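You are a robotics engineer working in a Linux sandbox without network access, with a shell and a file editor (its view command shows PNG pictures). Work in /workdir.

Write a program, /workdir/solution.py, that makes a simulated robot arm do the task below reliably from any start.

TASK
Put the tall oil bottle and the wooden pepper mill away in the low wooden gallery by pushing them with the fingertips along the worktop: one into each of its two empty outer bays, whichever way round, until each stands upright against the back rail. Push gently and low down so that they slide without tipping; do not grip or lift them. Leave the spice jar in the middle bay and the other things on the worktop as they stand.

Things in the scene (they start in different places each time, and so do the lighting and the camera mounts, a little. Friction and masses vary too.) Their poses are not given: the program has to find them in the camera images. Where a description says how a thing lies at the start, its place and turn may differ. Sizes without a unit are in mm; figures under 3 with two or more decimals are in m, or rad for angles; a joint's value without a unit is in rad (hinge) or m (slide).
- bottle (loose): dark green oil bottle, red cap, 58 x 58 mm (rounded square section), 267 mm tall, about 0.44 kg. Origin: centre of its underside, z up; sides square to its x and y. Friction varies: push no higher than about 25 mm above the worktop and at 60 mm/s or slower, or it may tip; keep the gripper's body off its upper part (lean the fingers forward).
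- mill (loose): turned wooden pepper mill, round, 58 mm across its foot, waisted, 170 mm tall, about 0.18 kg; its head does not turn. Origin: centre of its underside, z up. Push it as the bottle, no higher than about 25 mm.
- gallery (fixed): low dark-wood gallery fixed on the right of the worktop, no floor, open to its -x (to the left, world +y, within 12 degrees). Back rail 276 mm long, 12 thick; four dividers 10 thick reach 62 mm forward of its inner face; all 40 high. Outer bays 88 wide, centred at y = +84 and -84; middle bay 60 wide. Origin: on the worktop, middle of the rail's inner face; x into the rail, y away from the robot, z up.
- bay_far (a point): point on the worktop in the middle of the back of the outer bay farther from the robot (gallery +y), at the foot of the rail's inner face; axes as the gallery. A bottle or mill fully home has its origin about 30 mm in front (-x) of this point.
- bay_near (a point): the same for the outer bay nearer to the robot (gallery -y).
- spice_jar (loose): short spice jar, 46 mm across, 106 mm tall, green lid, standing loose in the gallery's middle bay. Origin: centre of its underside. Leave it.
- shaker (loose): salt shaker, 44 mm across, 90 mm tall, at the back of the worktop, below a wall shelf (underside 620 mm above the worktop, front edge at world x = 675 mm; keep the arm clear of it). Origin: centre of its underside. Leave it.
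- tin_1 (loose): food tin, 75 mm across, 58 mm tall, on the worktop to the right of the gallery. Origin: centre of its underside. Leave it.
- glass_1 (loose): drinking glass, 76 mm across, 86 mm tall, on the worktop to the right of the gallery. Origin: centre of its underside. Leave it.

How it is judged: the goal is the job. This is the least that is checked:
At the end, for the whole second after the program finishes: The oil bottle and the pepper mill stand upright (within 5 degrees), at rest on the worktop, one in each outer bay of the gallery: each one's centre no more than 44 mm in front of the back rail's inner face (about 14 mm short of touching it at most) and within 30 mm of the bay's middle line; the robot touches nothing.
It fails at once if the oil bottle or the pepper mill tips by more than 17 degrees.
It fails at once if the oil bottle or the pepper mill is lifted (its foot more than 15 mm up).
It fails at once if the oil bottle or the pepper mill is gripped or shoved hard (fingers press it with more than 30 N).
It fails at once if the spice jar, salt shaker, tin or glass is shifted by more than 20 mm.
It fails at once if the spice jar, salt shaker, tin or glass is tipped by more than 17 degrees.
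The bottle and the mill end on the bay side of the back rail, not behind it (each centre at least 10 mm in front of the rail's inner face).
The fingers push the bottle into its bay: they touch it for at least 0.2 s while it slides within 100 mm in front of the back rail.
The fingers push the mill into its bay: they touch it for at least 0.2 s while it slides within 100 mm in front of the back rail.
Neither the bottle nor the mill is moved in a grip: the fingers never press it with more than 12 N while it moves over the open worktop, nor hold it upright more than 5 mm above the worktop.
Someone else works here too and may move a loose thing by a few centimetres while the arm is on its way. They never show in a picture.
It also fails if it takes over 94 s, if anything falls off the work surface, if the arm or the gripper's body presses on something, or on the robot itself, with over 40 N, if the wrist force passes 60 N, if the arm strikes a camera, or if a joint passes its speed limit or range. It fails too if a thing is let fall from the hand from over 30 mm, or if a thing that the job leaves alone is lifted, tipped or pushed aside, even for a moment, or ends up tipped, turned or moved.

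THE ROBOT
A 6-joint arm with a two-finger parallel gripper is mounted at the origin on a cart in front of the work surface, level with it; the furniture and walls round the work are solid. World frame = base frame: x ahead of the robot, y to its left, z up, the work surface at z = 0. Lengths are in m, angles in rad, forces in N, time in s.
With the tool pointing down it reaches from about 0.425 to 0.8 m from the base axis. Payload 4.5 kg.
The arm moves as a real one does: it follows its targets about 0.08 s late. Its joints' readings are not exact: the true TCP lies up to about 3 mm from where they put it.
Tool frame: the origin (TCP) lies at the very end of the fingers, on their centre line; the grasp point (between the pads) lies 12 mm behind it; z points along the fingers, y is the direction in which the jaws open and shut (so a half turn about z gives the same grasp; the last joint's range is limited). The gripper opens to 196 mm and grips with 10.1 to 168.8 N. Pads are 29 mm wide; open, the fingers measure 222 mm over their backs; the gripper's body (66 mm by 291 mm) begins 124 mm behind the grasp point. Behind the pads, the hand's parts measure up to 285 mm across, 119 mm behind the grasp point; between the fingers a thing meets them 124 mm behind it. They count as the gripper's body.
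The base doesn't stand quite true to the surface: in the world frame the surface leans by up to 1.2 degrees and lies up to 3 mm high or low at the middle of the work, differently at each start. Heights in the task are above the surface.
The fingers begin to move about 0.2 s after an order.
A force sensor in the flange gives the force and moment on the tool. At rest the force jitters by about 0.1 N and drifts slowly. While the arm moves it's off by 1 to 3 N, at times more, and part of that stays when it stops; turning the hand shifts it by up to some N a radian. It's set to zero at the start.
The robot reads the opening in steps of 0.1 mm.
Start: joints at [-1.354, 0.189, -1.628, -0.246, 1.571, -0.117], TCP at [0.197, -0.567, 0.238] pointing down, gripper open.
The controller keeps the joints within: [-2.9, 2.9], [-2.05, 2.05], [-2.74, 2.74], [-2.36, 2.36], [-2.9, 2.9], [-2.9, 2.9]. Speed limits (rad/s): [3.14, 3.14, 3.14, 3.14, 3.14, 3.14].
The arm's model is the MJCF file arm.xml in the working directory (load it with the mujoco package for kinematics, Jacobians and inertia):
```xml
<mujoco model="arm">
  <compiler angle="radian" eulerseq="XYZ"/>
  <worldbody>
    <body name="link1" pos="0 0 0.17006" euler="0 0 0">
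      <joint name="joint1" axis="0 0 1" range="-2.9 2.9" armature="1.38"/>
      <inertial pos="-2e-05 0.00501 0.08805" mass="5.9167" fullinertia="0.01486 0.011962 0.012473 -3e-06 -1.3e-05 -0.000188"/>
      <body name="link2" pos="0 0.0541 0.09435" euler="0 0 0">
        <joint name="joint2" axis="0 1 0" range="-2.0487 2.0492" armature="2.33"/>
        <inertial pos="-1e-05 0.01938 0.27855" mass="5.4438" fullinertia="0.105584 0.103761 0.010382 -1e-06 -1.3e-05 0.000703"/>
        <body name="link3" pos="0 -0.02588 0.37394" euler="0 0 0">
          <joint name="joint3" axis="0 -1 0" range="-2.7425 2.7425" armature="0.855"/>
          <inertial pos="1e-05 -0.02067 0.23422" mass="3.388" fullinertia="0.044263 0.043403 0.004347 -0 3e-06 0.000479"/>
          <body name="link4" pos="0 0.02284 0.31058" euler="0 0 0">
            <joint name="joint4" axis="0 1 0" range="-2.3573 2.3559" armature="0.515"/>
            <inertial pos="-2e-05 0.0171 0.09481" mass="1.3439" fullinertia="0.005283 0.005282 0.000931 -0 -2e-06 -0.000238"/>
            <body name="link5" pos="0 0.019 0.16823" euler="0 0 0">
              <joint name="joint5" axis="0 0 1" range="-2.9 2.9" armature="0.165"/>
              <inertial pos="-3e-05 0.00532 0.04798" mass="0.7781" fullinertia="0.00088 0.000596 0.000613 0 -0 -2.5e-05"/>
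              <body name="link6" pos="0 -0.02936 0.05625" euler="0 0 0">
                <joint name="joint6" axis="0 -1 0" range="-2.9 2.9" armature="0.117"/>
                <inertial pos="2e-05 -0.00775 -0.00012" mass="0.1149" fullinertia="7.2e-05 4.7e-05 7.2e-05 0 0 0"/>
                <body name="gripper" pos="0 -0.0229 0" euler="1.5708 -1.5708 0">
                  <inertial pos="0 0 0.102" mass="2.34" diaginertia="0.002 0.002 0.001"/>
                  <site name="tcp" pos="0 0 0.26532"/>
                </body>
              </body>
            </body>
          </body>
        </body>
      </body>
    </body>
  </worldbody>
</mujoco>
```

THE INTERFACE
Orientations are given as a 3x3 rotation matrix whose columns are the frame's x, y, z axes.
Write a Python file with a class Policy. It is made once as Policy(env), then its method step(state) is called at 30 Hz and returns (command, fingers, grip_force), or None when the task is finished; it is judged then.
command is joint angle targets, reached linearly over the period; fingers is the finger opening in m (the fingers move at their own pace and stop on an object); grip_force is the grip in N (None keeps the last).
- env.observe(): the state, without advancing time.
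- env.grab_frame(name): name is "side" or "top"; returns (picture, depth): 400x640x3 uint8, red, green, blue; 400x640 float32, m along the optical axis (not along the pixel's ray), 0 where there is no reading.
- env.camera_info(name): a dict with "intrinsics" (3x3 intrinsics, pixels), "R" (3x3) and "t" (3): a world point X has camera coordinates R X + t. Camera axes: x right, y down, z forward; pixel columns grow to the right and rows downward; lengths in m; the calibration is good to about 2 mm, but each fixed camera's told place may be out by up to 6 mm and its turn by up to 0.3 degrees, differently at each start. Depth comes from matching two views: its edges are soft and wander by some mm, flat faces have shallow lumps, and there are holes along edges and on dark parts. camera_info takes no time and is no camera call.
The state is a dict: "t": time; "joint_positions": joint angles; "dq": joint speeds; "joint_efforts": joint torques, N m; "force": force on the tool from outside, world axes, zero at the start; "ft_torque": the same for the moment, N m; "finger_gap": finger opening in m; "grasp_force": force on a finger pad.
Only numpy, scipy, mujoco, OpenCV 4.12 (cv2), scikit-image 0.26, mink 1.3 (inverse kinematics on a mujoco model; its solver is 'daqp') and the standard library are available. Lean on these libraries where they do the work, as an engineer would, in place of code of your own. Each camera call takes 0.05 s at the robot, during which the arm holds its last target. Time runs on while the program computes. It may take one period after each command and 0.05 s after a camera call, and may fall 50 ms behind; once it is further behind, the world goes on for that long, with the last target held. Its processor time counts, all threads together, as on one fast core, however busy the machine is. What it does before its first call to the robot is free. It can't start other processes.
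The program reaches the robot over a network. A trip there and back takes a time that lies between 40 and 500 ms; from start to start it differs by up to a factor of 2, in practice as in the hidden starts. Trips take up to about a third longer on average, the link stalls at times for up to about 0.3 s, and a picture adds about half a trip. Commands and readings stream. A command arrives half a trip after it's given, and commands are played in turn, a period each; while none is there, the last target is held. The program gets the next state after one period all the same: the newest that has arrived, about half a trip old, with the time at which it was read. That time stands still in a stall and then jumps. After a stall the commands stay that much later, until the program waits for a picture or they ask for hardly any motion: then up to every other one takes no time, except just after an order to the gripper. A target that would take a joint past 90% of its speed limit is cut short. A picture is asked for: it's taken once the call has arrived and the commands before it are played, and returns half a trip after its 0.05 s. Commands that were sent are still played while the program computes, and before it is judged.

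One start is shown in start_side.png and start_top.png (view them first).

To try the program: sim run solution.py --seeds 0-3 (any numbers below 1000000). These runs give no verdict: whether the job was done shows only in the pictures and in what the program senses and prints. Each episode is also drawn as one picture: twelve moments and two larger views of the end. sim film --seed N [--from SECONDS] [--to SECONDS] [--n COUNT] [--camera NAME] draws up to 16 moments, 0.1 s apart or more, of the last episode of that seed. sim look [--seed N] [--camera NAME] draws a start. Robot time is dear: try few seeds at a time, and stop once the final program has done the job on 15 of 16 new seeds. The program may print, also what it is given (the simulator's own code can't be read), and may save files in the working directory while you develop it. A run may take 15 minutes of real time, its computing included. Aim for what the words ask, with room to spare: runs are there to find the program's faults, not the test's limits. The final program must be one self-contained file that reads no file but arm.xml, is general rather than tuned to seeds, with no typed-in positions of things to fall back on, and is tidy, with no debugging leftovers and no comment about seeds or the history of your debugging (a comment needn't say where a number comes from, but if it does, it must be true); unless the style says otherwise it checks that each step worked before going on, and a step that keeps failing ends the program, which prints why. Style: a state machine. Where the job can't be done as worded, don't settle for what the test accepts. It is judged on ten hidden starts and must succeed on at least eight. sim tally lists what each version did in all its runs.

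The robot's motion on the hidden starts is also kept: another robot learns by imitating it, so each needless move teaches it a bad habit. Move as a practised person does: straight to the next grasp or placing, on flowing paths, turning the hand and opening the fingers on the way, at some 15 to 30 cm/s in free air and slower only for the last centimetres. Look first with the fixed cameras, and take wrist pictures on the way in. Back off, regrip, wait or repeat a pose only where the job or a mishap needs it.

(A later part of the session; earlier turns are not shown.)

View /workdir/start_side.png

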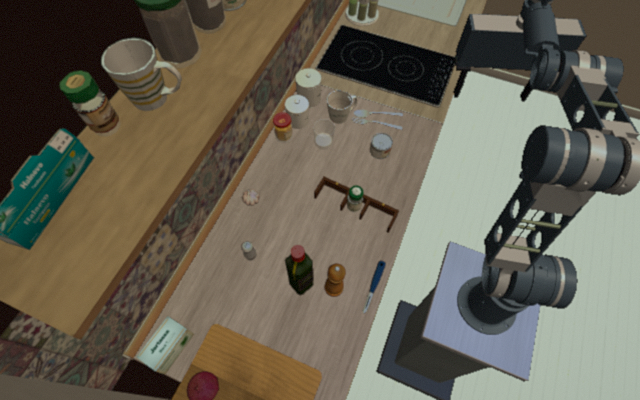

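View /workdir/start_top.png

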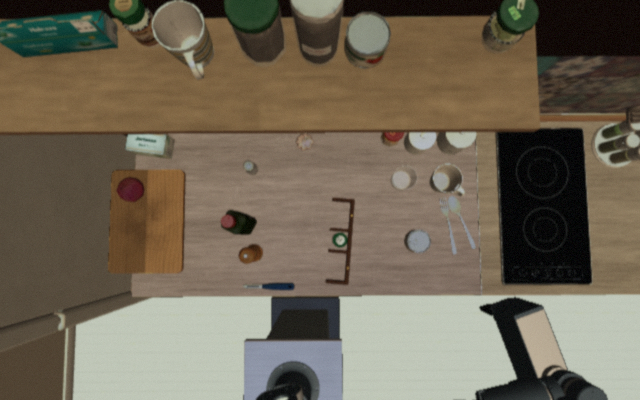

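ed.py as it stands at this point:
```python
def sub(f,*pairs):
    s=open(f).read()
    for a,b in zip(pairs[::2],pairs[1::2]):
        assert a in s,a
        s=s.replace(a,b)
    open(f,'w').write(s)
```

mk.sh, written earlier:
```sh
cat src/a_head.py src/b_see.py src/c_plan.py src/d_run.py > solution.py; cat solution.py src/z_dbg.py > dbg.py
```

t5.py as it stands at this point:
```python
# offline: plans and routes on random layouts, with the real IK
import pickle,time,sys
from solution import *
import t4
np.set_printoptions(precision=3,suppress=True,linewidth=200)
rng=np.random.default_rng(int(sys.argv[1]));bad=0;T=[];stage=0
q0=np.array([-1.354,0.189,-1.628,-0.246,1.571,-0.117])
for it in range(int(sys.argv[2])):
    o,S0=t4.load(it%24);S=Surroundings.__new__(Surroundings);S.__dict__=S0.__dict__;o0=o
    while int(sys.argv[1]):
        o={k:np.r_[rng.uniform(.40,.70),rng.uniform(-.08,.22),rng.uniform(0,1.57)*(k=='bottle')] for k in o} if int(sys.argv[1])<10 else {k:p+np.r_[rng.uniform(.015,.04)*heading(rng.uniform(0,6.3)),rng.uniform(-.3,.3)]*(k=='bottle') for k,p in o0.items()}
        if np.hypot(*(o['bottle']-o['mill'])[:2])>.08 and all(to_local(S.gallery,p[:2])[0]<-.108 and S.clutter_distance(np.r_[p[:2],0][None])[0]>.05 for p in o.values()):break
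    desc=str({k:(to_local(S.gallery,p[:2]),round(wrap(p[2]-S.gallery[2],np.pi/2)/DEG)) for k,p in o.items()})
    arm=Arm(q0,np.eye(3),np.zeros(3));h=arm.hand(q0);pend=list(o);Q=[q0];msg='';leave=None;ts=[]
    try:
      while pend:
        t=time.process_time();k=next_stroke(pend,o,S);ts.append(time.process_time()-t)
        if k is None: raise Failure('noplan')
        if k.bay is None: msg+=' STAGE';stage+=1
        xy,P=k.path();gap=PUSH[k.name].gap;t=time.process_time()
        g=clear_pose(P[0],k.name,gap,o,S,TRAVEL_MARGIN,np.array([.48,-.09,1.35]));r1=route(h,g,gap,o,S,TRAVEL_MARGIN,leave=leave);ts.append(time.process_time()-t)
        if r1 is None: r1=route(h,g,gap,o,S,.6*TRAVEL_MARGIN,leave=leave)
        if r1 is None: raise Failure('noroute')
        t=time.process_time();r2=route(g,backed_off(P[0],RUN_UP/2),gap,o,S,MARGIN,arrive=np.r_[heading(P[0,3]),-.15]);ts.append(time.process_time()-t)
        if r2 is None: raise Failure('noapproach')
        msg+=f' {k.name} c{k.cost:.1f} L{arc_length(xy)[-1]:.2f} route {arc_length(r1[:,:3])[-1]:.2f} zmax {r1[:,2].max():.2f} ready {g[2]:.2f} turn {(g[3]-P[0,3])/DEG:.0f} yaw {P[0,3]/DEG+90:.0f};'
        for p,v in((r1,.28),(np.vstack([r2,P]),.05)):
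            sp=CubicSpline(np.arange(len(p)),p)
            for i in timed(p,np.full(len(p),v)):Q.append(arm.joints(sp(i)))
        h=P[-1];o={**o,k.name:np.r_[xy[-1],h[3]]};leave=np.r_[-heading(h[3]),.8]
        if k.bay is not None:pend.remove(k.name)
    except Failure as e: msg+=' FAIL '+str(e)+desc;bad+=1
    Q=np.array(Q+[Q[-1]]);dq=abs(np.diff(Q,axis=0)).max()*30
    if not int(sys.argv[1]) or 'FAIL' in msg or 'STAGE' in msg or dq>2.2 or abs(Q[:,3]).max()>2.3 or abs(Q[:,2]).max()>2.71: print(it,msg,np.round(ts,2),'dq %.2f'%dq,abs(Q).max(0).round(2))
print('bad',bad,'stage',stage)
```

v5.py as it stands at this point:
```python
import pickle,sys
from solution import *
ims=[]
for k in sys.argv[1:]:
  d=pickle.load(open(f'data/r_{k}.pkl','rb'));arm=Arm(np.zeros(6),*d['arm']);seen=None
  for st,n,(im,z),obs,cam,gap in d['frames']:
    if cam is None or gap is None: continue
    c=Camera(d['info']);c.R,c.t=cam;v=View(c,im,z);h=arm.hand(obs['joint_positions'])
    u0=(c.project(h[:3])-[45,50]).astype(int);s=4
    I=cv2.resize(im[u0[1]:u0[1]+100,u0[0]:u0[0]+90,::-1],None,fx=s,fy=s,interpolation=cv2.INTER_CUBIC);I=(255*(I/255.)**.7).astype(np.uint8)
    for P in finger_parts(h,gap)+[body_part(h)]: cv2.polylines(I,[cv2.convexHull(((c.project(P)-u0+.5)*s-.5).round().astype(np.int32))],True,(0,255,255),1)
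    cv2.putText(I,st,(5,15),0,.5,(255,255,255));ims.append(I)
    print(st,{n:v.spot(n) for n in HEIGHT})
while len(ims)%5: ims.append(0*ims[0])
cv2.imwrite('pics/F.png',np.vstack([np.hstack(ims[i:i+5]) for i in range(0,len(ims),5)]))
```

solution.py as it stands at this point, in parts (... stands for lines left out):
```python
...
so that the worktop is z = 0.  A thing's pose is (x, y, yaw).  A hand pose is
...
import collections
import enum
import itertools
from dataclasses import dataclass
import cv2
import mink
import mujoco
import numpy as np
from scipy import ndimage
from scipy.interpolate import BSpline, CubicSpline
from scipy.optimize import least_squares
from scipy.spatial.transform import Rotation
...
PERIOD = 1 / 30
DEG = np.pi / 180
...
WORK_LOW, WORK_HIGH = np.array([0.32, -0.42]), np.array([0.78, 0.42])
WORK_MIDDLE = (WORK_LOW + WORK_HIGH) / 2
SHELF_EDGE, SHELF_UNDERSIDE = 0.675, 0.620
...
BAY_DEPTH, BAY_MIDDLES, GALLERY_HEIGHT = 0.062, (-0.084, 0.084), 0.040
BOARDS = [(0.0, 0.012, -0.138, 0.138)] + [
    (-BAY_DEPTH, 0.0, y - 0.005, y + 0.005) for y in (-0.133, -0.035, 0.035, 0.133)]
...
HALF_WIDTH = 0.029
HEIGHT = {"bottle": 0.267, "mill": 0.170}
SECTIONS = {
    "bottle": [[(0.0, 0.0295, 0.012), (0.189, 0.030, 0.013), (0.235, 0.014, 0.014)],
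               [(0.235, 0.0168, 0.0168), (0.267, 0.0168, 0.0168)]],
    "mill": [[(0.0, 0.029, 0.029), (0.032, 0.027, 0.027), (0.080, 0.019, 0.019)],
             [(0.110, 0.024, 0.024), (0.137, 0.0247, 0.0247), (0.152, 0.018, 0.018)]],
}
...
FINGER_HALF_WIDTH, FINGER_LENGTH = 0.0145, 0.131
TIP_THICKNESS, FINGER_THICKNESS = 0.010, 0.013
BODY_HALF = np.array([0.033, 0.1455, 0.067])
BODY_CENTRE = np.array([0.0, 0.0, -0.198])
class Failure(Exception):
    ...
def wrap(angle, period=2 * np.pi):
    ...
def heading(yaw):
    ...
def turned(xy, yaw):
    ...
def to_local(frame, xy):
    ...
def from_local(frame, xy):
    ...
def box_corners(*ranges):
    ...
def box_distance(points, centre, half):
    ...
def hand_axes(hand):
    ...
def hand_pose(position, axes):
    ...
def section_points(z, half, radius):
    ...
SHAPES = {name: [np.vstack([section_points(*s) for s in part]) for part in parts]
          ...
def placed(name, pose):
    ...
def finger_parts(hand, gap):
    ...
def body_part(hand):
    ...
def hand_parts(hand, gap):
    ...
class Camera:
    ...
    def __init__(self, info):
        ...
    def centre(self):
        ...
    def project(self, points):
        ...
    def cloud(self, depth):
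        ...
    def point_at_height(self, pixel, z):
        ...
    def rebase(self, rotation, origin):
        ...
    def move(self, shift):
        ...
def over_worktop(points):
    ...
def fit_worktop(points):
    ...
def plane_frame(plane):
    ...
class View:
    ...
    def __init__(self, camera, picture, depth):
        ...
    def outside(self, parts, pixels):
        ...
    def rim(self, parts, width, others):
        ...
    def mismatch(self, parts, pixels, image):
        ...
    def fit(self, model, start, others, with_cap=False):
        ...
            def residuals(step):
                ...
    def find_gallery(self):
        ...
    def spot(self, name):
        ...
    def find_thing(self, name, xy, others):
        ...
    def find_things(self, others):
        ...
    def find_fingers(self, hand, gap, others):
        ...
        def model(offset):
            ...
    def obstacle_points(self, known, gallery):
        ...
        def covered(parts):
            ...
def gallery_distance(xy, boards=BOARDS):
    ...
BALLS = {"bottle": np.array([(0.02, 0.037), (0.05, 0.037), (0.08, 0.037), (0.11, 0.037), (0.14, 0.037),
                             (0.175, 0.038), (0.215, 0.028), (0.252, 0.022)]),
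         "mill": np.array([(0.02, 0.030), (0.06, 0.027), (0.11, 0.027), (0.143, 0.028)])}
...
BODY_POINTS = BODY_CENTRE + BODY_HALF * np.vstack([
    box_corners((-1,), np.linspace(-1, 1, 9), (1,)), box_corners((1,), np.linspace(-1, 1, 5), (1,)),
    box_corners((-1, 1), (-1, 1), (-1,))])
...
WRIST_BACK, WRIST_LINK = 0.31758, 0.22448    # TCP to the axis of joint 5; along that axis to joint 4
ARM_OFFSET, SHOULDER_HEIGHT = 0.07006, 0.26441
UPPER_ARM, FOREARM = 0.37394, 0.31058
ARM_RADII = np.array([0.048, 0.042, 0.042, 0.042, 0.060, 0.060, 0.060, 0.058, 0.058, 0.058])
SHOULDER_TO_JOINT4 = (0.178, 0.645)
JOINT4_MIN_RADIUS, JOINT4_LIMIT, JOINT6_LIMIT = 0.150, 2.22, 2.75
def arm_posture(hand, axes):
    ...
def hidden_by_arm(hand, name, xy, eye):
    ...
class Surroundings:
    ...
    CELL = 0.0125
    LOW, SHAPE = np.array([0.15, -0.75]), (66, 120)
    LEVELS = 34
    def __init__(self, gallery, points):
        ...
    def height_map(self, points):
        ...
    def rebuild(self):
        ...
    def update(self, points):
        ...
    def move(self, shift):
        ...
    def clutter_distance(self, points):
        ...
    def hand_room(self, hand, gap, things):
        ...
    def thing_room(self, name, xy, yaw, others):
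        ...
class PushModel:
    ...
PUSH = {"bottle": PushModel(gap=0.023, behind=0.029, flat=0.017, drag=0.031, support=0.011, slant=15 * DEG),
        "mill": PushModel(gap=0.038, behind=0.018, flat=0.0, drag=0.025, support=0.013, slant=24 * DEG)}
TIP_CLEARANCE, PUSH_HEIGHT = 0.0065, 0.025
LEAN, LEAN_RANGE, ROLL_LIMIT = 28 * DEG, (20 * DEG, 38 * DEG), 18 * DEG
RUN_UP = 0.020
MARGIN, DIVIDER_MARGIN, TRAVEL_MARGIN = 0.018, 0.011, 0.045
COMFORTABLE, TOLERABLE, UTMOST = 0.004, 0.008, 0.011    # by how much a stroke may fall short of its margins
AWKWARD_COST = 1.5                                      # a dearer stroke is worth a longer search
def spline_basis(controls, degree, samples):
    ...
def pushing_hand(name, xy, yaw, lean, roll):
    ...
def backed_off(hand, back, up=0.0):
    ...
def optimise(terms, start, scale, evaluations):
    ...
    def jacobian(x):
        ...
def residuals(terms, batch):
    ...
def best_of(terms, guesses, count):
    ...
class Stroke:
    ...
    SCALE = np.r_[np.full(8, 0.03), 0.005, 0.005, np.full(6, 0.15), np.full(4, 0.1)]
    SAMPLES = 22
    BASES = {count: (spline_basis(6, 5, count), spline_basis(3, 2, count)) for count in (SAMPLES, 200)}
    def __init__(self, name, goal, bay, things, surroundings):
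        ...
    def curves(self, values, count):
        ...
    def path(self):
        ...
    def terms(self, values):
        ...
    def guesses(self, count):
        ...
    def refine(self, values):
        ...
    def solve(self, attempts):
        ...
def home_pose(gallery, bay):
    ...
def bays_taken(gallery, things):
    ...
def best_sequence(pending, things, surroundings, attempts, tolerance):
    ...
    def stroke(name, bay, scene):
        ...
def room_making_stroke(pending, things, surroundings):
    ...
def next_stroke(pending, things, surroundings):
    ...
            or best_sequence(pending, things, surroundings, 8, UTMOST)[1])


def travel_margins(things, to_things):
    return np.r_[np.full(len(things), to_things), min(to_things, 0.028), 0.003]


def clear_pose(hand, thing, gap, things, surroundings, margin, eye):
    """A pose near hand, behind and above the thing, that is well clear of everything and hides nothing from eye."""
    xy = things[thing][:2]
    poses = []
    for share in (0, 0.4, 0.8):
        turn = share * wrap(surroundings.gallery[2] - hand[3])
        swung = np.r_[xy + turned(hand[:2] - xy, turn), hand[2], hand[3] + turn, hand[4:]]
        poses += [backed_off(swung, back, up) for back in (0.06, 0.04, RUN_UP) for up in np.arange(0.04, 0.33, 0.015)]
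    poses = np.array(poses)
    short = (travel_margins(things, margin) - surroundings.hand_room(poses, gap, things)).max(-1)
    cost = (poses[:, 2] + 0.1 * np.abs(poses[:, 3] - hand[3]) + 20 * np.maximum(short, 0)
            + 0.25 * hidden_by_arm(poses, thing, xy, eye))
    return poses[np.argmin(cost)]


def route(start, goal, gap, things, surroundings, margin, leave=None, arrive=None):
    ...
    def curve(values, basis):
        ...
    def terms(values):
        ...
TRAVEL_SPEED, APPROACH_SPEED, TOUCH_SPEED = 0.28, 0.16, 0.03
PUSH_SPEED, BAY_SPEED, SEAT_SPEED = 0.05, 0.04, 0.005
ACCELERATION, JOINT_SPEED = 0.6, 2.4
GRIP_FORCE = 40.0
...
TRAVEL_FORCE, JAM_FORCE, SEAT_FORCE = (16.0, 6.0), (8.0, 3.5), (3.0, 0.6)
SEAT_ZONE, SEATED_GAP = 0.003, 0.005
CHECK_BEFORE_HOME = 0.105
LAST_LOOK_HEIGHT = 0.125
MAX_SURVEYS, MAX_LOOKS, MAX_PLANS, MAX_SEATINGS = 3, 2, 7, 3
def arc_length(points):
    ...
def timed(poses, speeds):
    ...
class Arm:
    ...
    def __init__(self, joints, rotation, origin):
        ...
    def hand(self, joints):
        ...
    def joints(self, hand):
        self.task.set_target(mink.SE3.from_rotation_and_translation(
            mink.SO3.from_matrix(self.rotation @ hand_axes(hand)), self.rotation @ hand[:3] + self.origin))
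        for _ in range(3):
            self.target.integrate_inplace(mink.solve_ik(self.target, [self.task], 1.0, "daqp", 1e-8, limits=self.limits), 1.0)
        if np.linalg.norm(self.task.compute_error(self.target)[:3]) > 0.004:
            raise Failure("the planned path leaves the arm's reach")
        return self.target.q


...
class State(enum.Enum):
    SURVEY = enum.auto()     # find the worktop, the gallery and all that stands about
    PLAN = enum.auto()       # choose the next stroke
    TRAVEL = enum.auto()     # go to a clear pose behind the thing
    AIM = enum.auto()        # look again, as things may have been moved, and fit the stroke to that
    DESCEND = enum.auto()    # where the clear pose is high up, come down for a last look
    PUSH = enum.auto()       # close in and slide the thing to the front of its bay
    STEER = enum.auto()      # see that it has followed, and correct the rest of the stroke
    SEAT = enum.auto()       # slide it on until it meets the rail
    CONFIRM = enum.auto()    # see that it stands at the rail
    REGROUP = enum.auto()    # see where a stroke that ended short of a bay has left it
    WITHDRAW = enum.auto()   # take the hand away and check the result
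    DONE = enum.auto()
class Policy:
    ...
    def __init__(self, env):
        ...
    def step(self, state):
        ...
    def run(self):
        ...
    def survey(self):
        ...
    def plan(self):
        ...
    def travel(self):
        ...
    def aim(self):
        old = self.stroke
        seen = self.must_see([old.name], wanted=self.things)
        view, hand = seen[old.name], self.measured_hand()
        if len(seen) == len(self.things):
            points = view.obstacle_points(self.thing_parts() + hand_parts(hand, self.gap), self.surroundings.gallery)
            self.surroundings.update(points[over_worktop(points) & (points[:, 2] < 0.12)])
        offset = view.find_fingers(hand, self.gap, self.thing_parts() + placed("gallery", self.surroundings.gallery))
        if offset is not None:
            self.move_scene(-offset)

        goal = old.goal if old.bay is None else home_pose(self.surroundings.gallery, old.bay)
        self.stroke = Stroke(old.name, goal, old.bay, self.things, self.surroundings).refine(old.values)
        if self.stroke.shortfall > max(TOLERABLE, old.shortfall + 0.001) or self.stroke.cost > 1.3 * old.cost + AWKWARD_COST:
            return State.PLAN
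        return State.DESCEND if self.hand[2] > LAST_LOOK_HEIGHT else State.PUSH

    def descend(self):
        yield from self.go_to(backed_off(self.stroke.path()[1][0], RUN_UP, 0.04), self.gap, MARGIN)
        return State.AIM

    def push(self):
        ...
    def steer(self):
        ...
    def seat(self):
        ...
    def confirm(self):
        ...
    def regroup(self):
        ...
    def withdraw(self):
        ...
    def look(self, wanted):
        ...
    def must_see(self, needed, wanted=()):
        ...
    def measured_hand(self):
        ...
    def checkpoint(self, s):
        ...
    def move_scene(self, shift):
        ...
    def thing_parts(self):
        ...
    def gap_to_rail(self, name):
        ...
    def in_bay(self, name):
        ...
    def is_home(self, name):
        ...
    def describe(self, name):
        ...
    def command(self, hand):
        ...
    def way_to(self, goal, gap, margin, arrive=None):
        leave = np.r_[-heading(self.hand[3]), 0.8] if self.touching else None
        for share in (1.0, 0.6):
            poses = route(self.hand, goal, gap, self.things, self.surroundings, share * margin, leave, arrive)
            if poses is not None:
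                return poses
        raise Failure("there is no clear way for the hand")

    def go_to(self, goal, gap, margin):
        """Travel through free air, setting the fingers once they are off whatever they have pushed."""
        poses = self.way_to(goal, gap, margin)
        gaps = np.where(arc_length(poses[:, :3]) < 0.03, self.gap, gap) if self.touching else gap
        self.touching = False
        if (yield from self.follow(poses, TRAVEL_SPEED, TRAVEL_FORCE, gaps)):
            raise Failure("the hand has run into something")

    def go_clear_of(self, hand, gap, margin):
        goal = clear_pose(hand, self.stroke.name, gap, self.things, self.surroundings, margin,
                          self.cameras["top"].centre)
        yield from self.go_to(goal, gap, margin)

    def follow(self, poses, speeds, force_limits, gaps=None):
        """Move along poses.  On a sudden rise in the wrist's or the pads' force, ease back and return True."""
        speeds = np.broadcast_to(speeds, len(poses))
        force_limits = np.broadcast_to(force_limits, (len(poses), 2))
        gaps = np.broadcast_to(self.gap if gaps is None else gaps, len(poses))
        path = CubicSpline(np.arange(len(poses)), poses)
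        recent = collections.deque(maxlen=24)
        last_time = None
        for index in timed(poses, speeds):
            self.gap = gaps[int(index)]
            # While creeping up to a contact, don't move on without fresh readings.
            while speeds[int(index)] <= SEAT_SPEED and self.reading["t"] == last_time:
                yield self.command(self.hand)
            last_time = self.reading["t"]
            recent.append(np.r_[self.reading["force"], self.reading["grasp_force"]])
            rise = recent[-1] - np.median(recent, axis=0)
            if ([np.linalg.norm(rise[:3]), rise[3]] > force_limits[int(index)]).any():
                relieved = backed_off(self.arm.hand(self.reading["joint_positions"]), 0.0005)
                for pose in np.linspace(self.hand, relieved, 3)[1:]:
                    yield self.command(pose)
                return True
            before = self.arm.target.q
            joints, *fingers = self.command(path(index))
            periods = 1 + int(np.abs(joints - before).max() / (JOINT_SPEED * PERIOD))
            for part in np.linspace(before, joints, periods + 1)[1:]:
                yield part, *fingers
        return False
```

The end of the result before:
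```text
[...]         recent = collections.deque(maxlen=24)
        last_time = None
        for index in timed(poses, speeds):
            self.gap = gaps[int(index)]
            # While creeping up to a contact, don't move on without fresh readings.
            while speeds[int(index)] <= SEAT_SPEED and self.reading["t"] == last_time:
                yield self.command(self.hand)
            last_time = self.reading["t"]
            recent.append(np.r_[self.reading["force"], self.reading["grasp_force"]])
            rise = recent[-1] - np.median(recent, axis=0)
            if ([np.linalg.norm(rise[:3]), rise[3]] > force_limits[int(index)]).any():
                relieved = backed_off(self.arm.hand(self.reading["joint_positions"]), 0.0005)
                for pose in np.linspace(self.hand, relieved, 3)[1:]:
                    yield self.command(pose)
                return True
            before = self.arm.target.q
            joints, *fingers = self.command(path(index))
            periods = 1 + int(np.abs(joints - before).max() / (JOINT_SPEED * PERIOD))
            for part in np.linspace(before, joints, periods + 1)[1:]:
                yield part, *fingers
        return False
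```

```bash
cd /workdir; export OMP_NUM_THREADS=1 OPENBLAS_NUM_THREADS=1; python - <<'E'
from ed import sub
sub('src/c_plan.py',"surroundings, margin, eye):","surroundings, margin, highest, eye):",
"        poses += [backed_off(swung, back, up) for back in (0.06, 0.04, RUN_UP) for up in np.arange(0.04, 0.33, 0.015)]","        poses += [backed_off(swung, back, up) for back in (0.06, 0.04, RUN_UP)\n                  for up in np.arange(0.04, highest - hand[2], 0.015)]",
"def clear_pose(","def clear_pose(")
sub('t5.py',"TRAVEL_MARGIN,np.array([.48","TRAVEL_MARGIN,.35,np.array([.48",
"        h=P[-1];","        ab=arm_posture(P,hand_axes(P))[0];own=(np.linalg.norm(ab-np.c_[xy,np.full(200,.252)][:,None],axis=-1)-ARM_RADII-.022).min()\n        if k.name=='bottle' and own<.03: msg+=' FAIL own %.3f'%own\n        h=P[-1];")
sub('src/d_run.py',
"    def go_clear_of(self, hand, gap, margin):\n        goal = clear_pose(hand, self.stroke.name, gap, self.things, self.surroundings, margin,\n","    def go_clear_of(self, hand, gap, margin, highest=0.35):\n        goal = clear_pose(hand, self.stroke.name, gap, self.things, self.surroundings, margin, highest,\n",
"yield from self.go_to(backed_off(self.stroke.path()[1][0], RUN_UP, 0.04), self.gap, MARGIN)","yield from self.go_clear_of(self.stroke.path()[1][0], self.gap, MARGIN, highest=LAST_LOOK_HEIGHT)",
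'''            self.target.integrate_inplace(mink.solve_ik(self.target, [self.task], 1.0, "daqp", 1e-8, limits=self.limits), 1.0)
''','''            step = mink.solve_ik(self.target, [self.task], 1.0, "daqp", damping=1e-8, limits=self.limits)
            self.target.integrate_inplace(step, 1.0)
''',
'''        if self.stroke.shortfall > max(TOLERABLE, old.shortfall + 0.001) or self.stroke.cost > 1.3 * old.cost + AWKWARD_COST:
''','''        if (self.stroke.shortfall > max(TOLERABLE, old.shortfall + 0.001)
                or self.stroke.cost > 1.3 * old.cost + AWKWARD_COST):
''')
s=open('src/d_run.py').read()
a=s.index("    def go_to(");b=s.index("    def follow(")
s=s[:a]+'''    def go_clear_of(self, hand, gap, margin, highest=0.35):
        """Travel to a clear pose near hand, setting the fingers once they are off whatever they have pushed."""
        goal = clear_pose(hand, self.stroke.name, gap, self.things, self.surroundings, margin, highest,
                          self.cameras["top"].centre)
        poses = self.way_to(goal, gap, margin)
        gaps = np.where(arc_length(poses[:, :3]) < 0.03, self.gap, gap) if self.touching else gap
        self.touching = False
        if (yield from self.follow(poses, TRAVEL_SPEED, TRAVEL_FORCE, gaps)):
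            raise Failure("the hand has run into something")

'''+s[b:]
open('src/d_run.py','w').write(s)
E
sh mk.sh; grep -n "go_to" solution.py; awk 'length>120{print FILENAME": "FNR}' solution.py; for s in 14 15 16 4; do python t5.py $s 48 > l$s & done; wait; cat l14 l15 l16 l4 | cut -c1-330
```

```bash
cd /workdir; sim run solution.py --seeds 100-105
```

```text
21  STAGE mill c0.1 L0.10 route 0.94 zmax 0.25 ready 0.05 turn 0 yaw -32; bottle c2.1 L0.15 route 0.19 zmax 0.05 ready 0.05 turn 0 yaw -11; mill c0.1 L0.12 route 0.37 zmax 0.10 ready 0.05 turn 0 yaw 12; [10.66  0.1   0.14  0.58  0.16  0.13  0.08  0.14  0.14] dq 1.26 [1.35 0.71 2.48 1.37 1.57 2.55]
31  STAGE mill c0.2 L0.10 route 0.94 zmax 0.29 ready 0.05 turn 0 yaw 33; bottle c1.0 L0.17 route 0.14 zmax 0.06 ready 0.06 turn 0 yaw -11; mill c0.2 L0.17 route 0.46 zmax 0.18 ready 0.07 turn 0 yaw -7; [7.67 0.21 0.11 0.58 0.1  0.15 0.04 0.16 0.1 ] dq 1.34 [1.35 0.79 2.5  1.79 1.57 2.07]
45  mill c5.0 L0.21 route 0.94 zmax 0.27 ready 0.06 turn 0 yaw -13; bottle c7.0 L0.13 route 0.30 zmax 0.11 ready 0.05 turn 0 yaw 1; [2.7  0.12 0.16 0.58 0.15 0.16] dq 2.44 [1.35 0.91 2.64 2.22 1.57 2.39]
bad 0 stage 2
45  mill c6.7 L0.21 route 0.94 zmax 0.27 ready 0.06 turn 0 yaw -15; bottle c1.1 L0.14 route 0.35 zmax 0.12 ready 0.05 turn 0 yaw -12; [2.5  0.11 0.1  0.16 0.13 0.15] dq 2.58 [1.35 0.92 2.65 2.23 1.57 2.42]
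bad 0 stage 0
9  STAGE mill c0.9 L0.12 route 0.93 zmax 0.29 ready 0.05 turn 0 yaw -21; bottle c4.1 L0.20 route 0.13 zmax 0.06 ready 0.06 turn 0 yaw 21; mill c0.2 L0.15 route 0.38 zmax 0.06 ready 0.06 turn 0 yaw 17; [9.97 0.2  0.1  0.68 0.19 0.12 0.08 0.16 0.11] dq 1.68 [1.35 0.62 2.65 1.71 1.57 2.36]
bad 0 stage 1
4  STAGE bottle c0.3 L0.10 route 0.99 zmax 0.33 ready 0.05 turn -38 yaw 84; mill c3.1 L0.22 route 0.19 zmax 0.13 ready 0.13 turn 0 yaw 55; bottle c0.8 L0.30 route 0.64 zmax 0.22 ready 0.05 turn 17 yaw -31; [8.23 0.24 0.13 0.75 0.14 0.1  0.05 0.18 0.09] dq 1.34 [1.35 0.85 2.64 2.19 1.76 2.5 ]
18  STAGE mill c0.2 L0.04 route 0.63 zmax 0.24 ready 0.05 turn 0 yaw 103; bottle c1.4 L0.31 route 0.42 zmax 0.13 ready 0.05 turn 11 yaw -38; mill c0.3 L0.19 route 0.36 zmax 0.10 ready 0.05 turn 0 yaw 0; [6.84 0.14 0.17 0.74 0.24 0.11 0.06 0.25 0.17] dq 1.29 [1.35 0.95 2.64 2.22 1.92 2.5 ]
46  FAIL noplan{'bottle': (array([-0.156,  0.068]), -31), 'mill': (array([-0.281,  0.125]), -3)} [14.85] dq 0.00 [1.35 0.19 1.63 0.25 1.57 0.12]
bad 1 stage 2
```

```text
seed 100: ran (24.88 s, 1.27 s of it while the program computed)
  peaks (forces smoothed over 0.04 s; joint_speed as a share of its limit): {'wrist_N': 5.9, 'joint_speed': 0.38}
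  printed:
    Done: bottle in the far bay, 0 mm from the rail and 0 mm off the middle; mill in the near bay, 0 mm from the rail and 0 mm off the middle
seed 101: ran (27.75 s, 1.16 s of it while the program computed)
  peaks (forces smoothed over 0.04 s; joint_speed as a share of its limit): {'wrist_N': 6.53, 'joint_speed': 0.36}
  printed:
    Done: bottle in the far bay, 0 mm from the rail and 1 mm off the middle; mill in the near bay, 0 mm from the rail and 1 mm off the middle
seed 102: ran (26.13 s, 1.38 s of it while the program computed)
  peaks (forces smoothed over 0.04 s; joint_speed as a share of its limit): {'wrist_N': 7.04, 'joint_speed': 0.56}; upsets: ['bottle was moved 26 mm at 3.3 s']
  printed:
    Done: bottle in the near bay, 0 mm from the rail and 2 mm off the middle; mill in the far bay, 0 mm from the rail and 0 mm off the middle
seed 103: ran (14.36 s, 0.84 s of it while the program computed)
  peaks (forces smoothed over 0.04 s; joint_speed as a share of its limit): {'wrist_N': 22.4, 'joint_speed': 0.29}; upsets: ['bottle was moved 18 mm at 4.2 s']
  printed:
    Giving up in CONFIRM: the mill sticks 15 mm short of the rail.
seed 104: ran (29.04 s, 1.25 s of it while the program computed)
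  peaks (forces smoothed over 0.04 s; joint_speed as a share of its limit): {'wrist_N': 5.0, 'joint_speed': 0.35}
  printed:
    Done: bottle in the far bay, 0 mm from the rail and 0 mm off the middle; mill in the near bay, 0 mm from the rail and 0 mm off the middle
seed 105: ran (28.91 s, 1.08 s of it while the program computed)
  peaks (forces smoothed over 0.04 s; joint_speed as a share of its limit): {'wrist_N': 7.75, 'joint_speed': 0.55}; upsets: ['bottle was moved 29 mm at 4.6 s']
  printed:
    Done: bottle in the near bay, 0 mm from the rail and 1 mm off the middle; mill in the far bay, 0 mm from the rail and 2 mm off the middle
seed 100 drawn, picture: /workdir/pics/film_48_100.png
seed 101 drawn, picture: /workdir/pics/film_48_101.png
seed 102 drawn, picture: /workdir/pics/film_48_102.png
seed 103 drawn, picture: /workdir/pics/film_48_103.png
seed 104 drawn, picture: /workdir/pics/film_48_104.png
seed 105 drawn, picture: /workdir/pics/film_48_105.png
6 run
```

View /workdir/pics/film_48_103.png

```bash
cd /workdir; sim run dbg.py --seeds 103 > log.txt; cat log.txt; k=$(grep ID log.txt | awk '{print $2}'); cat > v10.py <<'E'
import pickle,sys
from solution import *
np.set_printoptions(precision=1,suppress=True,linewidth=200)
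d=pickle.load(open(f'data/r_{sys.argv[1]}.pkl','rb'));print(d['arm'][0]*1e3,d['arm'][1]*1e3)
for i,(st,t,h,hm,f,gf,q) in enumerate(d['log']):
    if st!='travel' and (i%5==0 or st=='seat' and i%2==0): print(st,'%.2f'%t,h[:3]*1e3,h[3:]/DEG,(hm-h)[:3]*1e3,np.r_[turned(f[:2],-h[3]),f[2]],'%.1f'%gf)
E
python v10.py $k; sed -i 's/if cam is None or gap is None/if n=="side" or gap is None/' v5.py; python v5.py $k
```

View /workdir/pics/F.png

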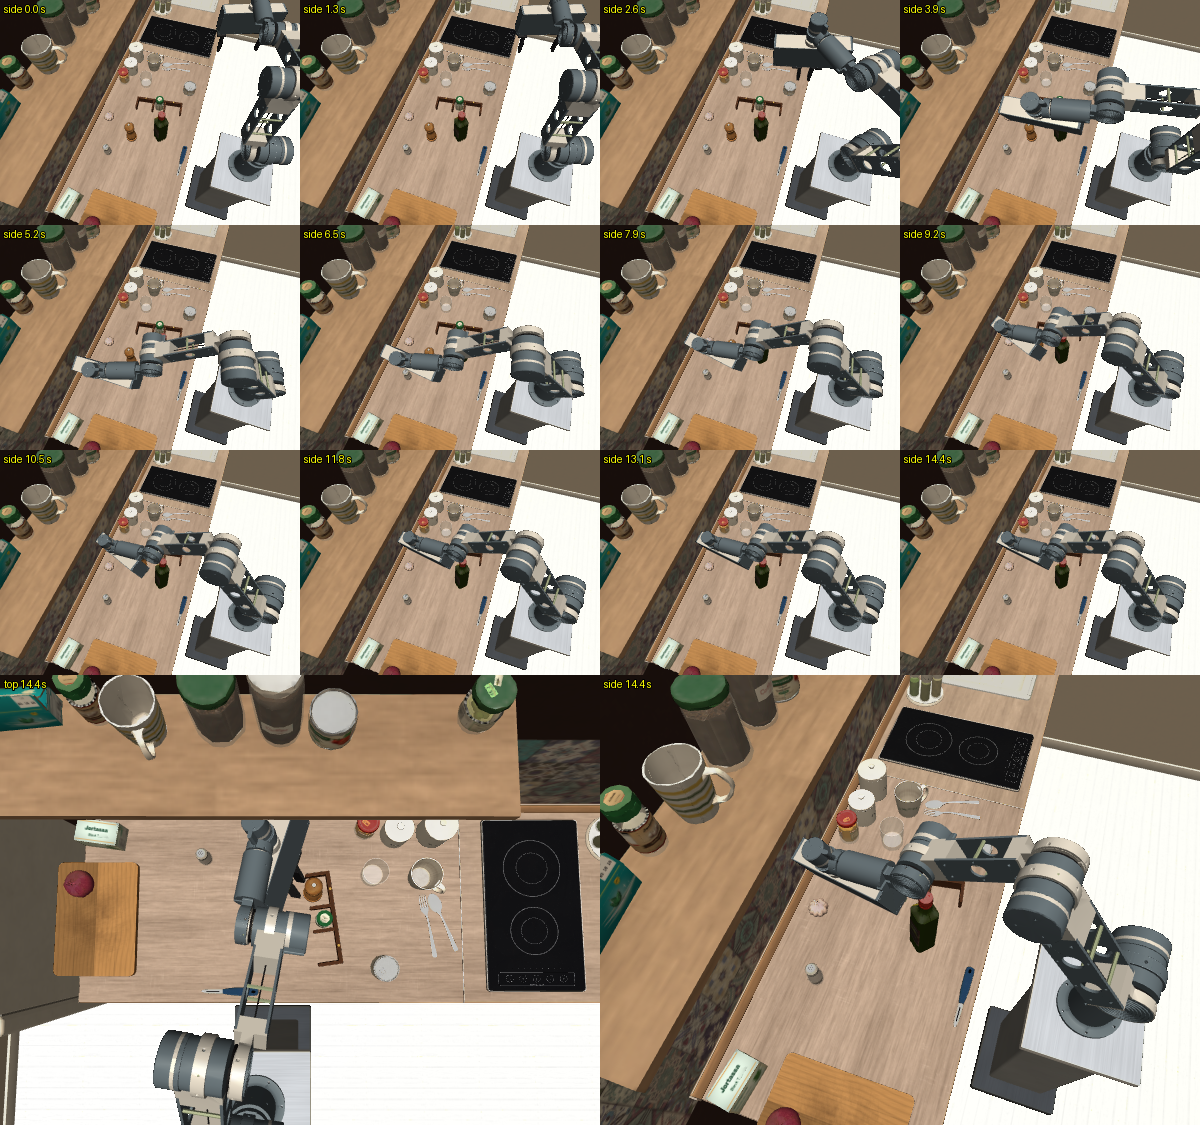

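```text
seed 103: ran (14.44 s, 0.92 s of it while the program computed)
  peaks (forces smoothed over 0.04 s; joint_speed as a share of its limit): {'wrist_N': 22.9, 'joint_speed': 0.29}; upsets: ['bottle was moved 18 mm at 4.3 s']
  printed:
    ID 1192764
    0.4 plan 0.78s mill bay 1 cost 2.0 short 2.5 len 217 yaw -2 lean 20 roll [ -7.7 -10.1 -13.3] z 245
    5.3 look aim top ['bottle', 'mill'] bottle [-188.8  -39.5] 39.4deg MOVED [17.8 -2.8] mill [-241.2  123.6]
       fingers [-2.3  6.5]
    5.1 aim 0.20s mill bay 1 cost 3.1 short 2.3 len 217 yaw -11 lean 20 roll [ -5.   -9.5 -13.1] z 54
    9.5 look steer top ['mill'] bottle [-188.8  -39.5] 39.4deg mill [-130.6  103.7] offset [-0.2  2.9]
    11.7 look confirm top ['mill'] bottle [-188.8  -39.5] 39.4deg mill [-44.1  83.8]
    12.2 look confirm top ['mill'] bottle [-188.8  -39.5] 39.4deg mill [-44.2  83.9]
    12.6 look confirm top ['mill'] bottle [-188.8  -39.5] 39.4deg mill [-44.1  83.9]
    Giving up in CONFIRM: the mill sticks 15 mm short of the rail.
seed 103 drawn, picture: /workdir/pics/film_49_103.png
1 run
[[1000.    -0.    -8. ]
 [  -0.  1000.    -5.1]
 [   8.     5.1 1000. ]] [ 0.   0.  -5.7]
push 5.62 [633.  129.4  52.3] [-91.9  19.6  -7.6] [-0.6  2.5  2.3] [ 0.7 -0.  -0.3] 0.0
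push 5.79 [635.9 119.1  43.1] [-94.   19.6  -7. ] [-1.8 10.3  9.7] [-0.8 -0.4  1.3] 0.0
push 5.96 [639.7 102.7  28.1] [-97.7  19.7  -5.9] [-3.2 15.8 14.8] [-0.7 -0.3  1.2] 0.0
push 6.12 [641.2  88.9  17.7] [-99.8  19.8  -5.2] [-1.4 12.7  9.9] [ 0.8 -0.5  0.4] 0.0
push 6.29 [640.5  79.2  14. ] [-100.5   19.8   -5. ] [0.4 8.9 3.3] [ 0.8 -0.5 -0.6] 0.0
push 6.46 [639.4  73.1  13.2] [-100.5   19.8   -5. ] [0.9 6.1 0.2] [0.2 0.1 0.5] 0.0
push 6.62 [638.5  68.2  13.2] [-100.5   19.8   -5. ] [ 0.4  4.9 -1. ] [ 1.9 -0.6  0. ] 0.0
push 6.79 [637.8  63.2  13.2] [-100.5   19.8   -5.1] [ 0.6  4.9 -0.4] [ 0.6  0.1 -0.1] 0.0
push 6.96 [637.6  58.1  13.3] [-100.3   19.8   -5.3] [ 0.   5.2 -0.3] [ 0.  -0.3 -0.8] 0.2
push 7.12 [637.6  52.   13.5] [-100.3   19.8   -5.5] [ 0.   6.  -0.2] [-0.4 -1.1  0.3] 0.2
push 7.29 [637.8  44.5  13.6] [-100.6   19.8   -5.9] [-0.   7.3 -0.2] [-0.2  0.   0. ] 0.3
push 7.46 [638.2  36.2  13.8] [-101.3   19.8   -6.3] [-0.6  7.9 -0.1] [ 0.3 -0.2 -0.7] 0.2
push 7.62 [638.6  27.9  14. ] [-102.3   19.8   -6.6] [-0.1  7.6  0.9] [ 0.3 -0.4 -0.3] 0.2
push 7.79 [639.   19.5  14.1] [-103.6   19.8   -7. ] [-0.1  7.8  0.5] [-0.   0.  -0.3] 0.4
push 7.96 [639.4  11.2  14.3] [-105.    19.8   -7.3] [-0.2  7.9  0.2] [1.  0.2 0.6] 0.5
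push 8.12 [639.7   2.9  14.4] [-106.6   19.8   -7.6] [-0.2  8.  -0. ] [ 0.6 -1.   0.5] 0.5
push 8.29 [639.8  -5.4  14.6] [-108.2   19.8   -7.9] [-0.1  8.  -0.1] [ 0.6  0.  -0.1] 0.5
push 8.46 [639.8 -13.7  14.7] [-109.7   19.8   -8.2] [-0.1  8.  -0.2] [ 0.8 -0.4  0.5] 0.5
push 8.62 [639.8 -22.1  14.9] [-111.2   19.8   -8.5] [ 0.   8.  -0.2] [ 0.4 -1.5 -0.7] 0.5
push 8.79 [639.6 -30.4  15. ] [-112.6   19.8   -8.8] [ 0.1  8.  -0.2] [-0.5 -1.  -0.8] 0.5
push 8.96 [639.3 -38.7  15.1] [-113.8   19.8   -9. ] [ 0.2  8.  -0.1] [ 1.1 -0.9 -0. ] 0.5
push 9.12 [639.  -46.4  15.2] [-114.8   19.8   -9.3] [ 0.3  7.3 -0.1] [ 0.5 -1.  -0.3] 0.5
push 9.29 [638.9 -48.5  15.3] [-115.1   19.8   -9.3] [ 0.1  1.9 -0. ] [ 1.6 -0.2  0.1] 0.4
seat 9.49 [638.9 -48.9  15.3] [-115.1   19.8   -9.3] [ 0.   0.3 -0. ] [ 0.4 -1.2 -0.6] 0.4
seat 9.56 [638.8 -50.2  15.3] [-115.3   19.8   -9.4] [ 0.1  1.7 -0. ] [ 0.2 -1.2 -1. ] 0.4
seat 9.59 [638.6 -51.4  15.3] [-115.4   19.8   -9.4] [ 0.3  2.8 -0. ] [ 0.2 -1.4 -1.1] 0.4
seat 9.62 [638.5 -52.7  15.3] [-115.6   19.8   -9.5] [ 0.4  4.1 -0. ] [ 0.2 -1.4 -0.9] 0.5
seat 9.69 [638.2 -56.   15.4] [-115.9   19.8   -9.6] [ 0.6  6.4 -0.1] [-0.  -1.5  0.6] 0.5
seat 9.76 [637.8 -59.3  15.4] [-116.2   19.8   -9.7] [ 0.8  7.8 -0.1] [ 1.2 -1.   0.4] 0.5
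seat 9.82 [637.5 -62.6  15.5] [-116.5   19.8   -9.8] [ 0.8  8.2 -0.1] [ 0.3 -0.7 -0.1] 0.5
seat 9.89 [637.1 -65.9  15.5] [-116.7   19.8   -9.9] [ 0.9  8.1 -0.1] [ 0.8 -0.9 -0.3] 0.5
seat 9.93 [636.9 -67.6  15.5] [-116.8   19.8   -9.9] [ 0.9  8.  -0.1] [ 0.6 -0.4 -0.4] 0.4
seat 9.96 [636.7 -69.2  15.6] [-116.9   19.8  -10. ] [ 0.9  7.9 -0.1] [ 0.9 -0.6  0.2] 0.4
seat 10.03 [636.4 -72.5  15.6] [-117.    19.8  -10.1] [ 0.9  7.9 -0.1] [ 0.2 -0.9 -0.6] 0.5
seat 10.09 [636.  -75.9  15.7] [-117.    19.8  -10.2] [ 0.9  7.9 -0.1] [ 0.9 -0.4 -0.4] 0.5
seat 10.16 [635.6 -79.2  15.7] [-117.1   19.8  -10.3] [ 1.   7.9 -0.1] [ 1.3 -0.3 -0. ] 0.5
seat 10.22 [635.1 -82.5  15.8] [-117.    19.8  -10.4] [ 1.   8.  -0.2] [ 0.8 -0.8 -0.5] 0.5
seat 10.26 [634.9 -84.1  15.8] [-117.    19.8  -10.5] [ 1.   8.1 -0.2] [ 0.9 -0.2 -0.3] 0.5
seat 10.29 [634.7 -85.8  15.8] [-116.9   19.8  -10.5] [ 1.   8.2 -0.2] [ 0.4 -0.1  0.2] 0.4
seat 10.36 [634.3 -89.   15.9] [-116.7   19.8  -10.6] [ 1.   8.3 -0.2] [ 0.2 -0.2 -0.2] 0.4
seat 10.43 [633.8 -92.2  15.9] [-116.5   19.8  -10.7] [ 1.   8.1 -0.2] [ 1.6 -0.1 -1.4] 0.4
seat 10.49 [633.4 -95.4  16. ] [-116.2   19.8  -10.9] [ 1.1  7.9 -0.2] [ 0.9  0.4 -0.8] 0.4
seat 10.56 [632.9 -98.5  16. ] [-115.8   19.8  -11. ] [ 1.1  7.8 -0.1] [ 0.6 -0.9 -0.7] 0.4
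seat 10.59 [ 632.7 -100.1   16.1] [-115.6   19.8  -11. ] [ 1.2  7.7 -0. ] [ 0.7 -0.7 -0.9] 0.4
seat 10.62 [ 632.5 -101.6   16.1] [-115.3   19.8  -11.1] [ 1.2  7.6 -0.1] [ 1.6 -1.3 -0.3] 0.4
seat 10.69 [ 632.  -104.7   16.1] [-114.8   19.8  -11.2] [ 1.2  7.5 -0.3] [-0.  -0.5 -0.5] 0.5
seat 10.76 [ 631.5 -107.7   16.2] [-114.2   19.8  -11.3] [ 1.1  7.4 -0.7] [ 0.4 -1.3  0.4] 0.6
seat 10.82 [ 631.2 -110.7   16.3] [-113.5   19.8  -11.4] [ 0.8  7.3 -0.9] [ 1.  -1.2  0.1] 0.6
seat 10.89 [ 630.8 -113.6   16.3] [-112.7   19.8  -11.6] [ 0.7  7.3 -0.9] [0.2 0.2 0.7] 0.5
seat 10.93 [ 630.6 -115.1   16.3] [-112.3   19.8  -11.6] [ 0.7  7.2 -0.8] [ 1.  -0.5 -0.3] 0.5
seat 10.96 [ 630.4 -116.6   16.4] [-111.9   19.8  -11.7] [ 0.7  7.1 -0.8] [ 1.3 -0.8 -0.3] 0.4
seat 11.03 [ 630.  -119.4   16.4] [-111.    19.8  -11.8] [ 0.7  7.  -0.7] [ 1.1 -1.  -0.7] 0.4
seat 11.09 [ 629.6 -122.3   16.5] [-110.1   19.8  -11.9] [ 0.7  6.9 -0.6] [ 1.2 -0.2 -0.8] 0.4
seat 11.16 [ 629.1 -125.1   16.5] [-109.1   19.8  -12. ] [ 0.9  6.8 -0.5] [ 1.4 -0.6 -0.7] 0.4
seat 11.22 [ 628.6 -127.8   16.6] [-108.1   19.8  -12.2] [ 1.   6.7 -0.4] [ 0.9 -0.4 -1.4] 0.3
seat 11.26 [ 628.4 -129.2   16.6] [-107.7   19.8  -12.2] [ 1.   6.7 -0.3] [ 1.2 -0.7 -0.4] 0.3
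seat 11.29 [ 628.1 -130.5   16.7] [-107.2   19.8  -12.3] [ 1.1  6.6 -0.3] [ 0.9  0.1 -0.8] 0.3
seat 11.36 [ 627.6 -133.2   16.7] [-106.3   19.8  -12.4] [ 1.2  6.5 -0.2] [ 0.  -1.  -0.5] 0.4
seat 11.43 [ 627.  -135.8   16.8] [-105.4   19.8  -12.5] [ 1.3  6.4 -0.2] [-0.6 -0.7 -0.3] 0.6
seat 11.49 [ 626.4 -138.3   16.8] [-104.7   19.8  -12.6] [ 1.3  6.6 -0.3] [-0.9 -1.9 -0.8] 1.1
seat 11.56 [ 627.5 -132.1   16.4] [-106.2   19.7  -12.5] [-0.5 -1.2 -0.1] [-5.8 -6.7  3.2] 3.7
seat 11.59 [ 627.5 -132.2   16.4] [-106.2   19.7  -12.5] [-0.8 -2.2 -0.1] [-4.6 -5.6  0.2] 3.2
seat 11.76 [ 627.6 -132.5   16.4] [-106.2   19.7  -12.5] [-1.2 -1.3  0.4] [ 2.4 -4.1 -1.2] 1.7
seat 11.82 [ 627.8 -133.7   16.4] [-106.2   19.7  -12.5] [-1.2  0.1  0.4] [ 3.5 -5.2 -1.4] 2.0
seat 11.89 [ 628.1 -135.8   16.4] [-106.2   19.7  -12.5] [-1.2  2.3  0.4] [ 2.8 -3.5 -0.5] 1.7
seat 11.96 [ 627.8 -135.    16.6] [-106.2   19.7  -12.5] [-0.6  1.4  0.2] [ -0.1 -15.3   7.3] 7.8
seat 12.03 [ 627.3 -133.2   16.8] [-106.2   19.7  -12.5] [-0.1 -0.6 -0.3] [ -5.  -21.   13.2] 11.5
seat 12.18 [ 627.4 -133.5   16.8] [-106.2   19.7  -12.5] [-0.2 -0.1 -0.3] [ 3.7 -6.3  0.8] 2.9
seat 12.22 [ 627.5 -134.    16.8] [-106.2   19.7  -12.5] [-0.3  0.4 -0.3] [ 3.2 -6.2  1. ] 3.0
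seat 12.28 [ 627.7 -135.8   16.8] [-106.2   19.7  -12.5] [-0.5  2.1 -0.3] [ 3.7 -5.9  0.3] 3.0
seat 12.35 [ 628.  -137.9   16.8] [-106.2   19.7  -12.5] [-0.9  4.2 -0.3] [ 2.1 -6.5  1.2] 3.0
seat 12.42 [ 627.2 -133.3   16.5] [-106.2   19.7  -12.5] [-0.2 -0.5 -0.1] [ -4.4 -15.9   7.9] 8.3
confirm 12.65 [ 627.4 -132.7   17.1] [-106.2   19.7  -12.5] [-0.2 -1.  -0.6] [ 3.2 -6.5 -0.4] 2.9
confirm 12.82 [ 628.8 -127.9   22.1] [-106.2   19.7  -12.5] [-1.9 -5.4 -5.5] [ 4.9 -3.1 -1.8] 1.4
confirm 12.98 [ 629.9 -123.9   26.2] [-106.2   19.7  -12.5] [-0.8 -4.4 -4.2] [ 0.3  0.  -0.8] 0.0
aim {'bottle': array([ 0.47662547, -0.03530532]), 'mill': array([0.62739089, 0.03853373])}
steer {'bottle': None, 'mill': array([ 0.62475589, -0.08176956])}
confirm {'bottle': None, 'mill': array([ 0.62062362, -0.16878679])}
confirm {'bottle': None, 'mill': array([ 0.62066669, -0.16803325])}
confirm {'bottle': None, 'mill': array([ 0.62121751, -0.16811287])}
```

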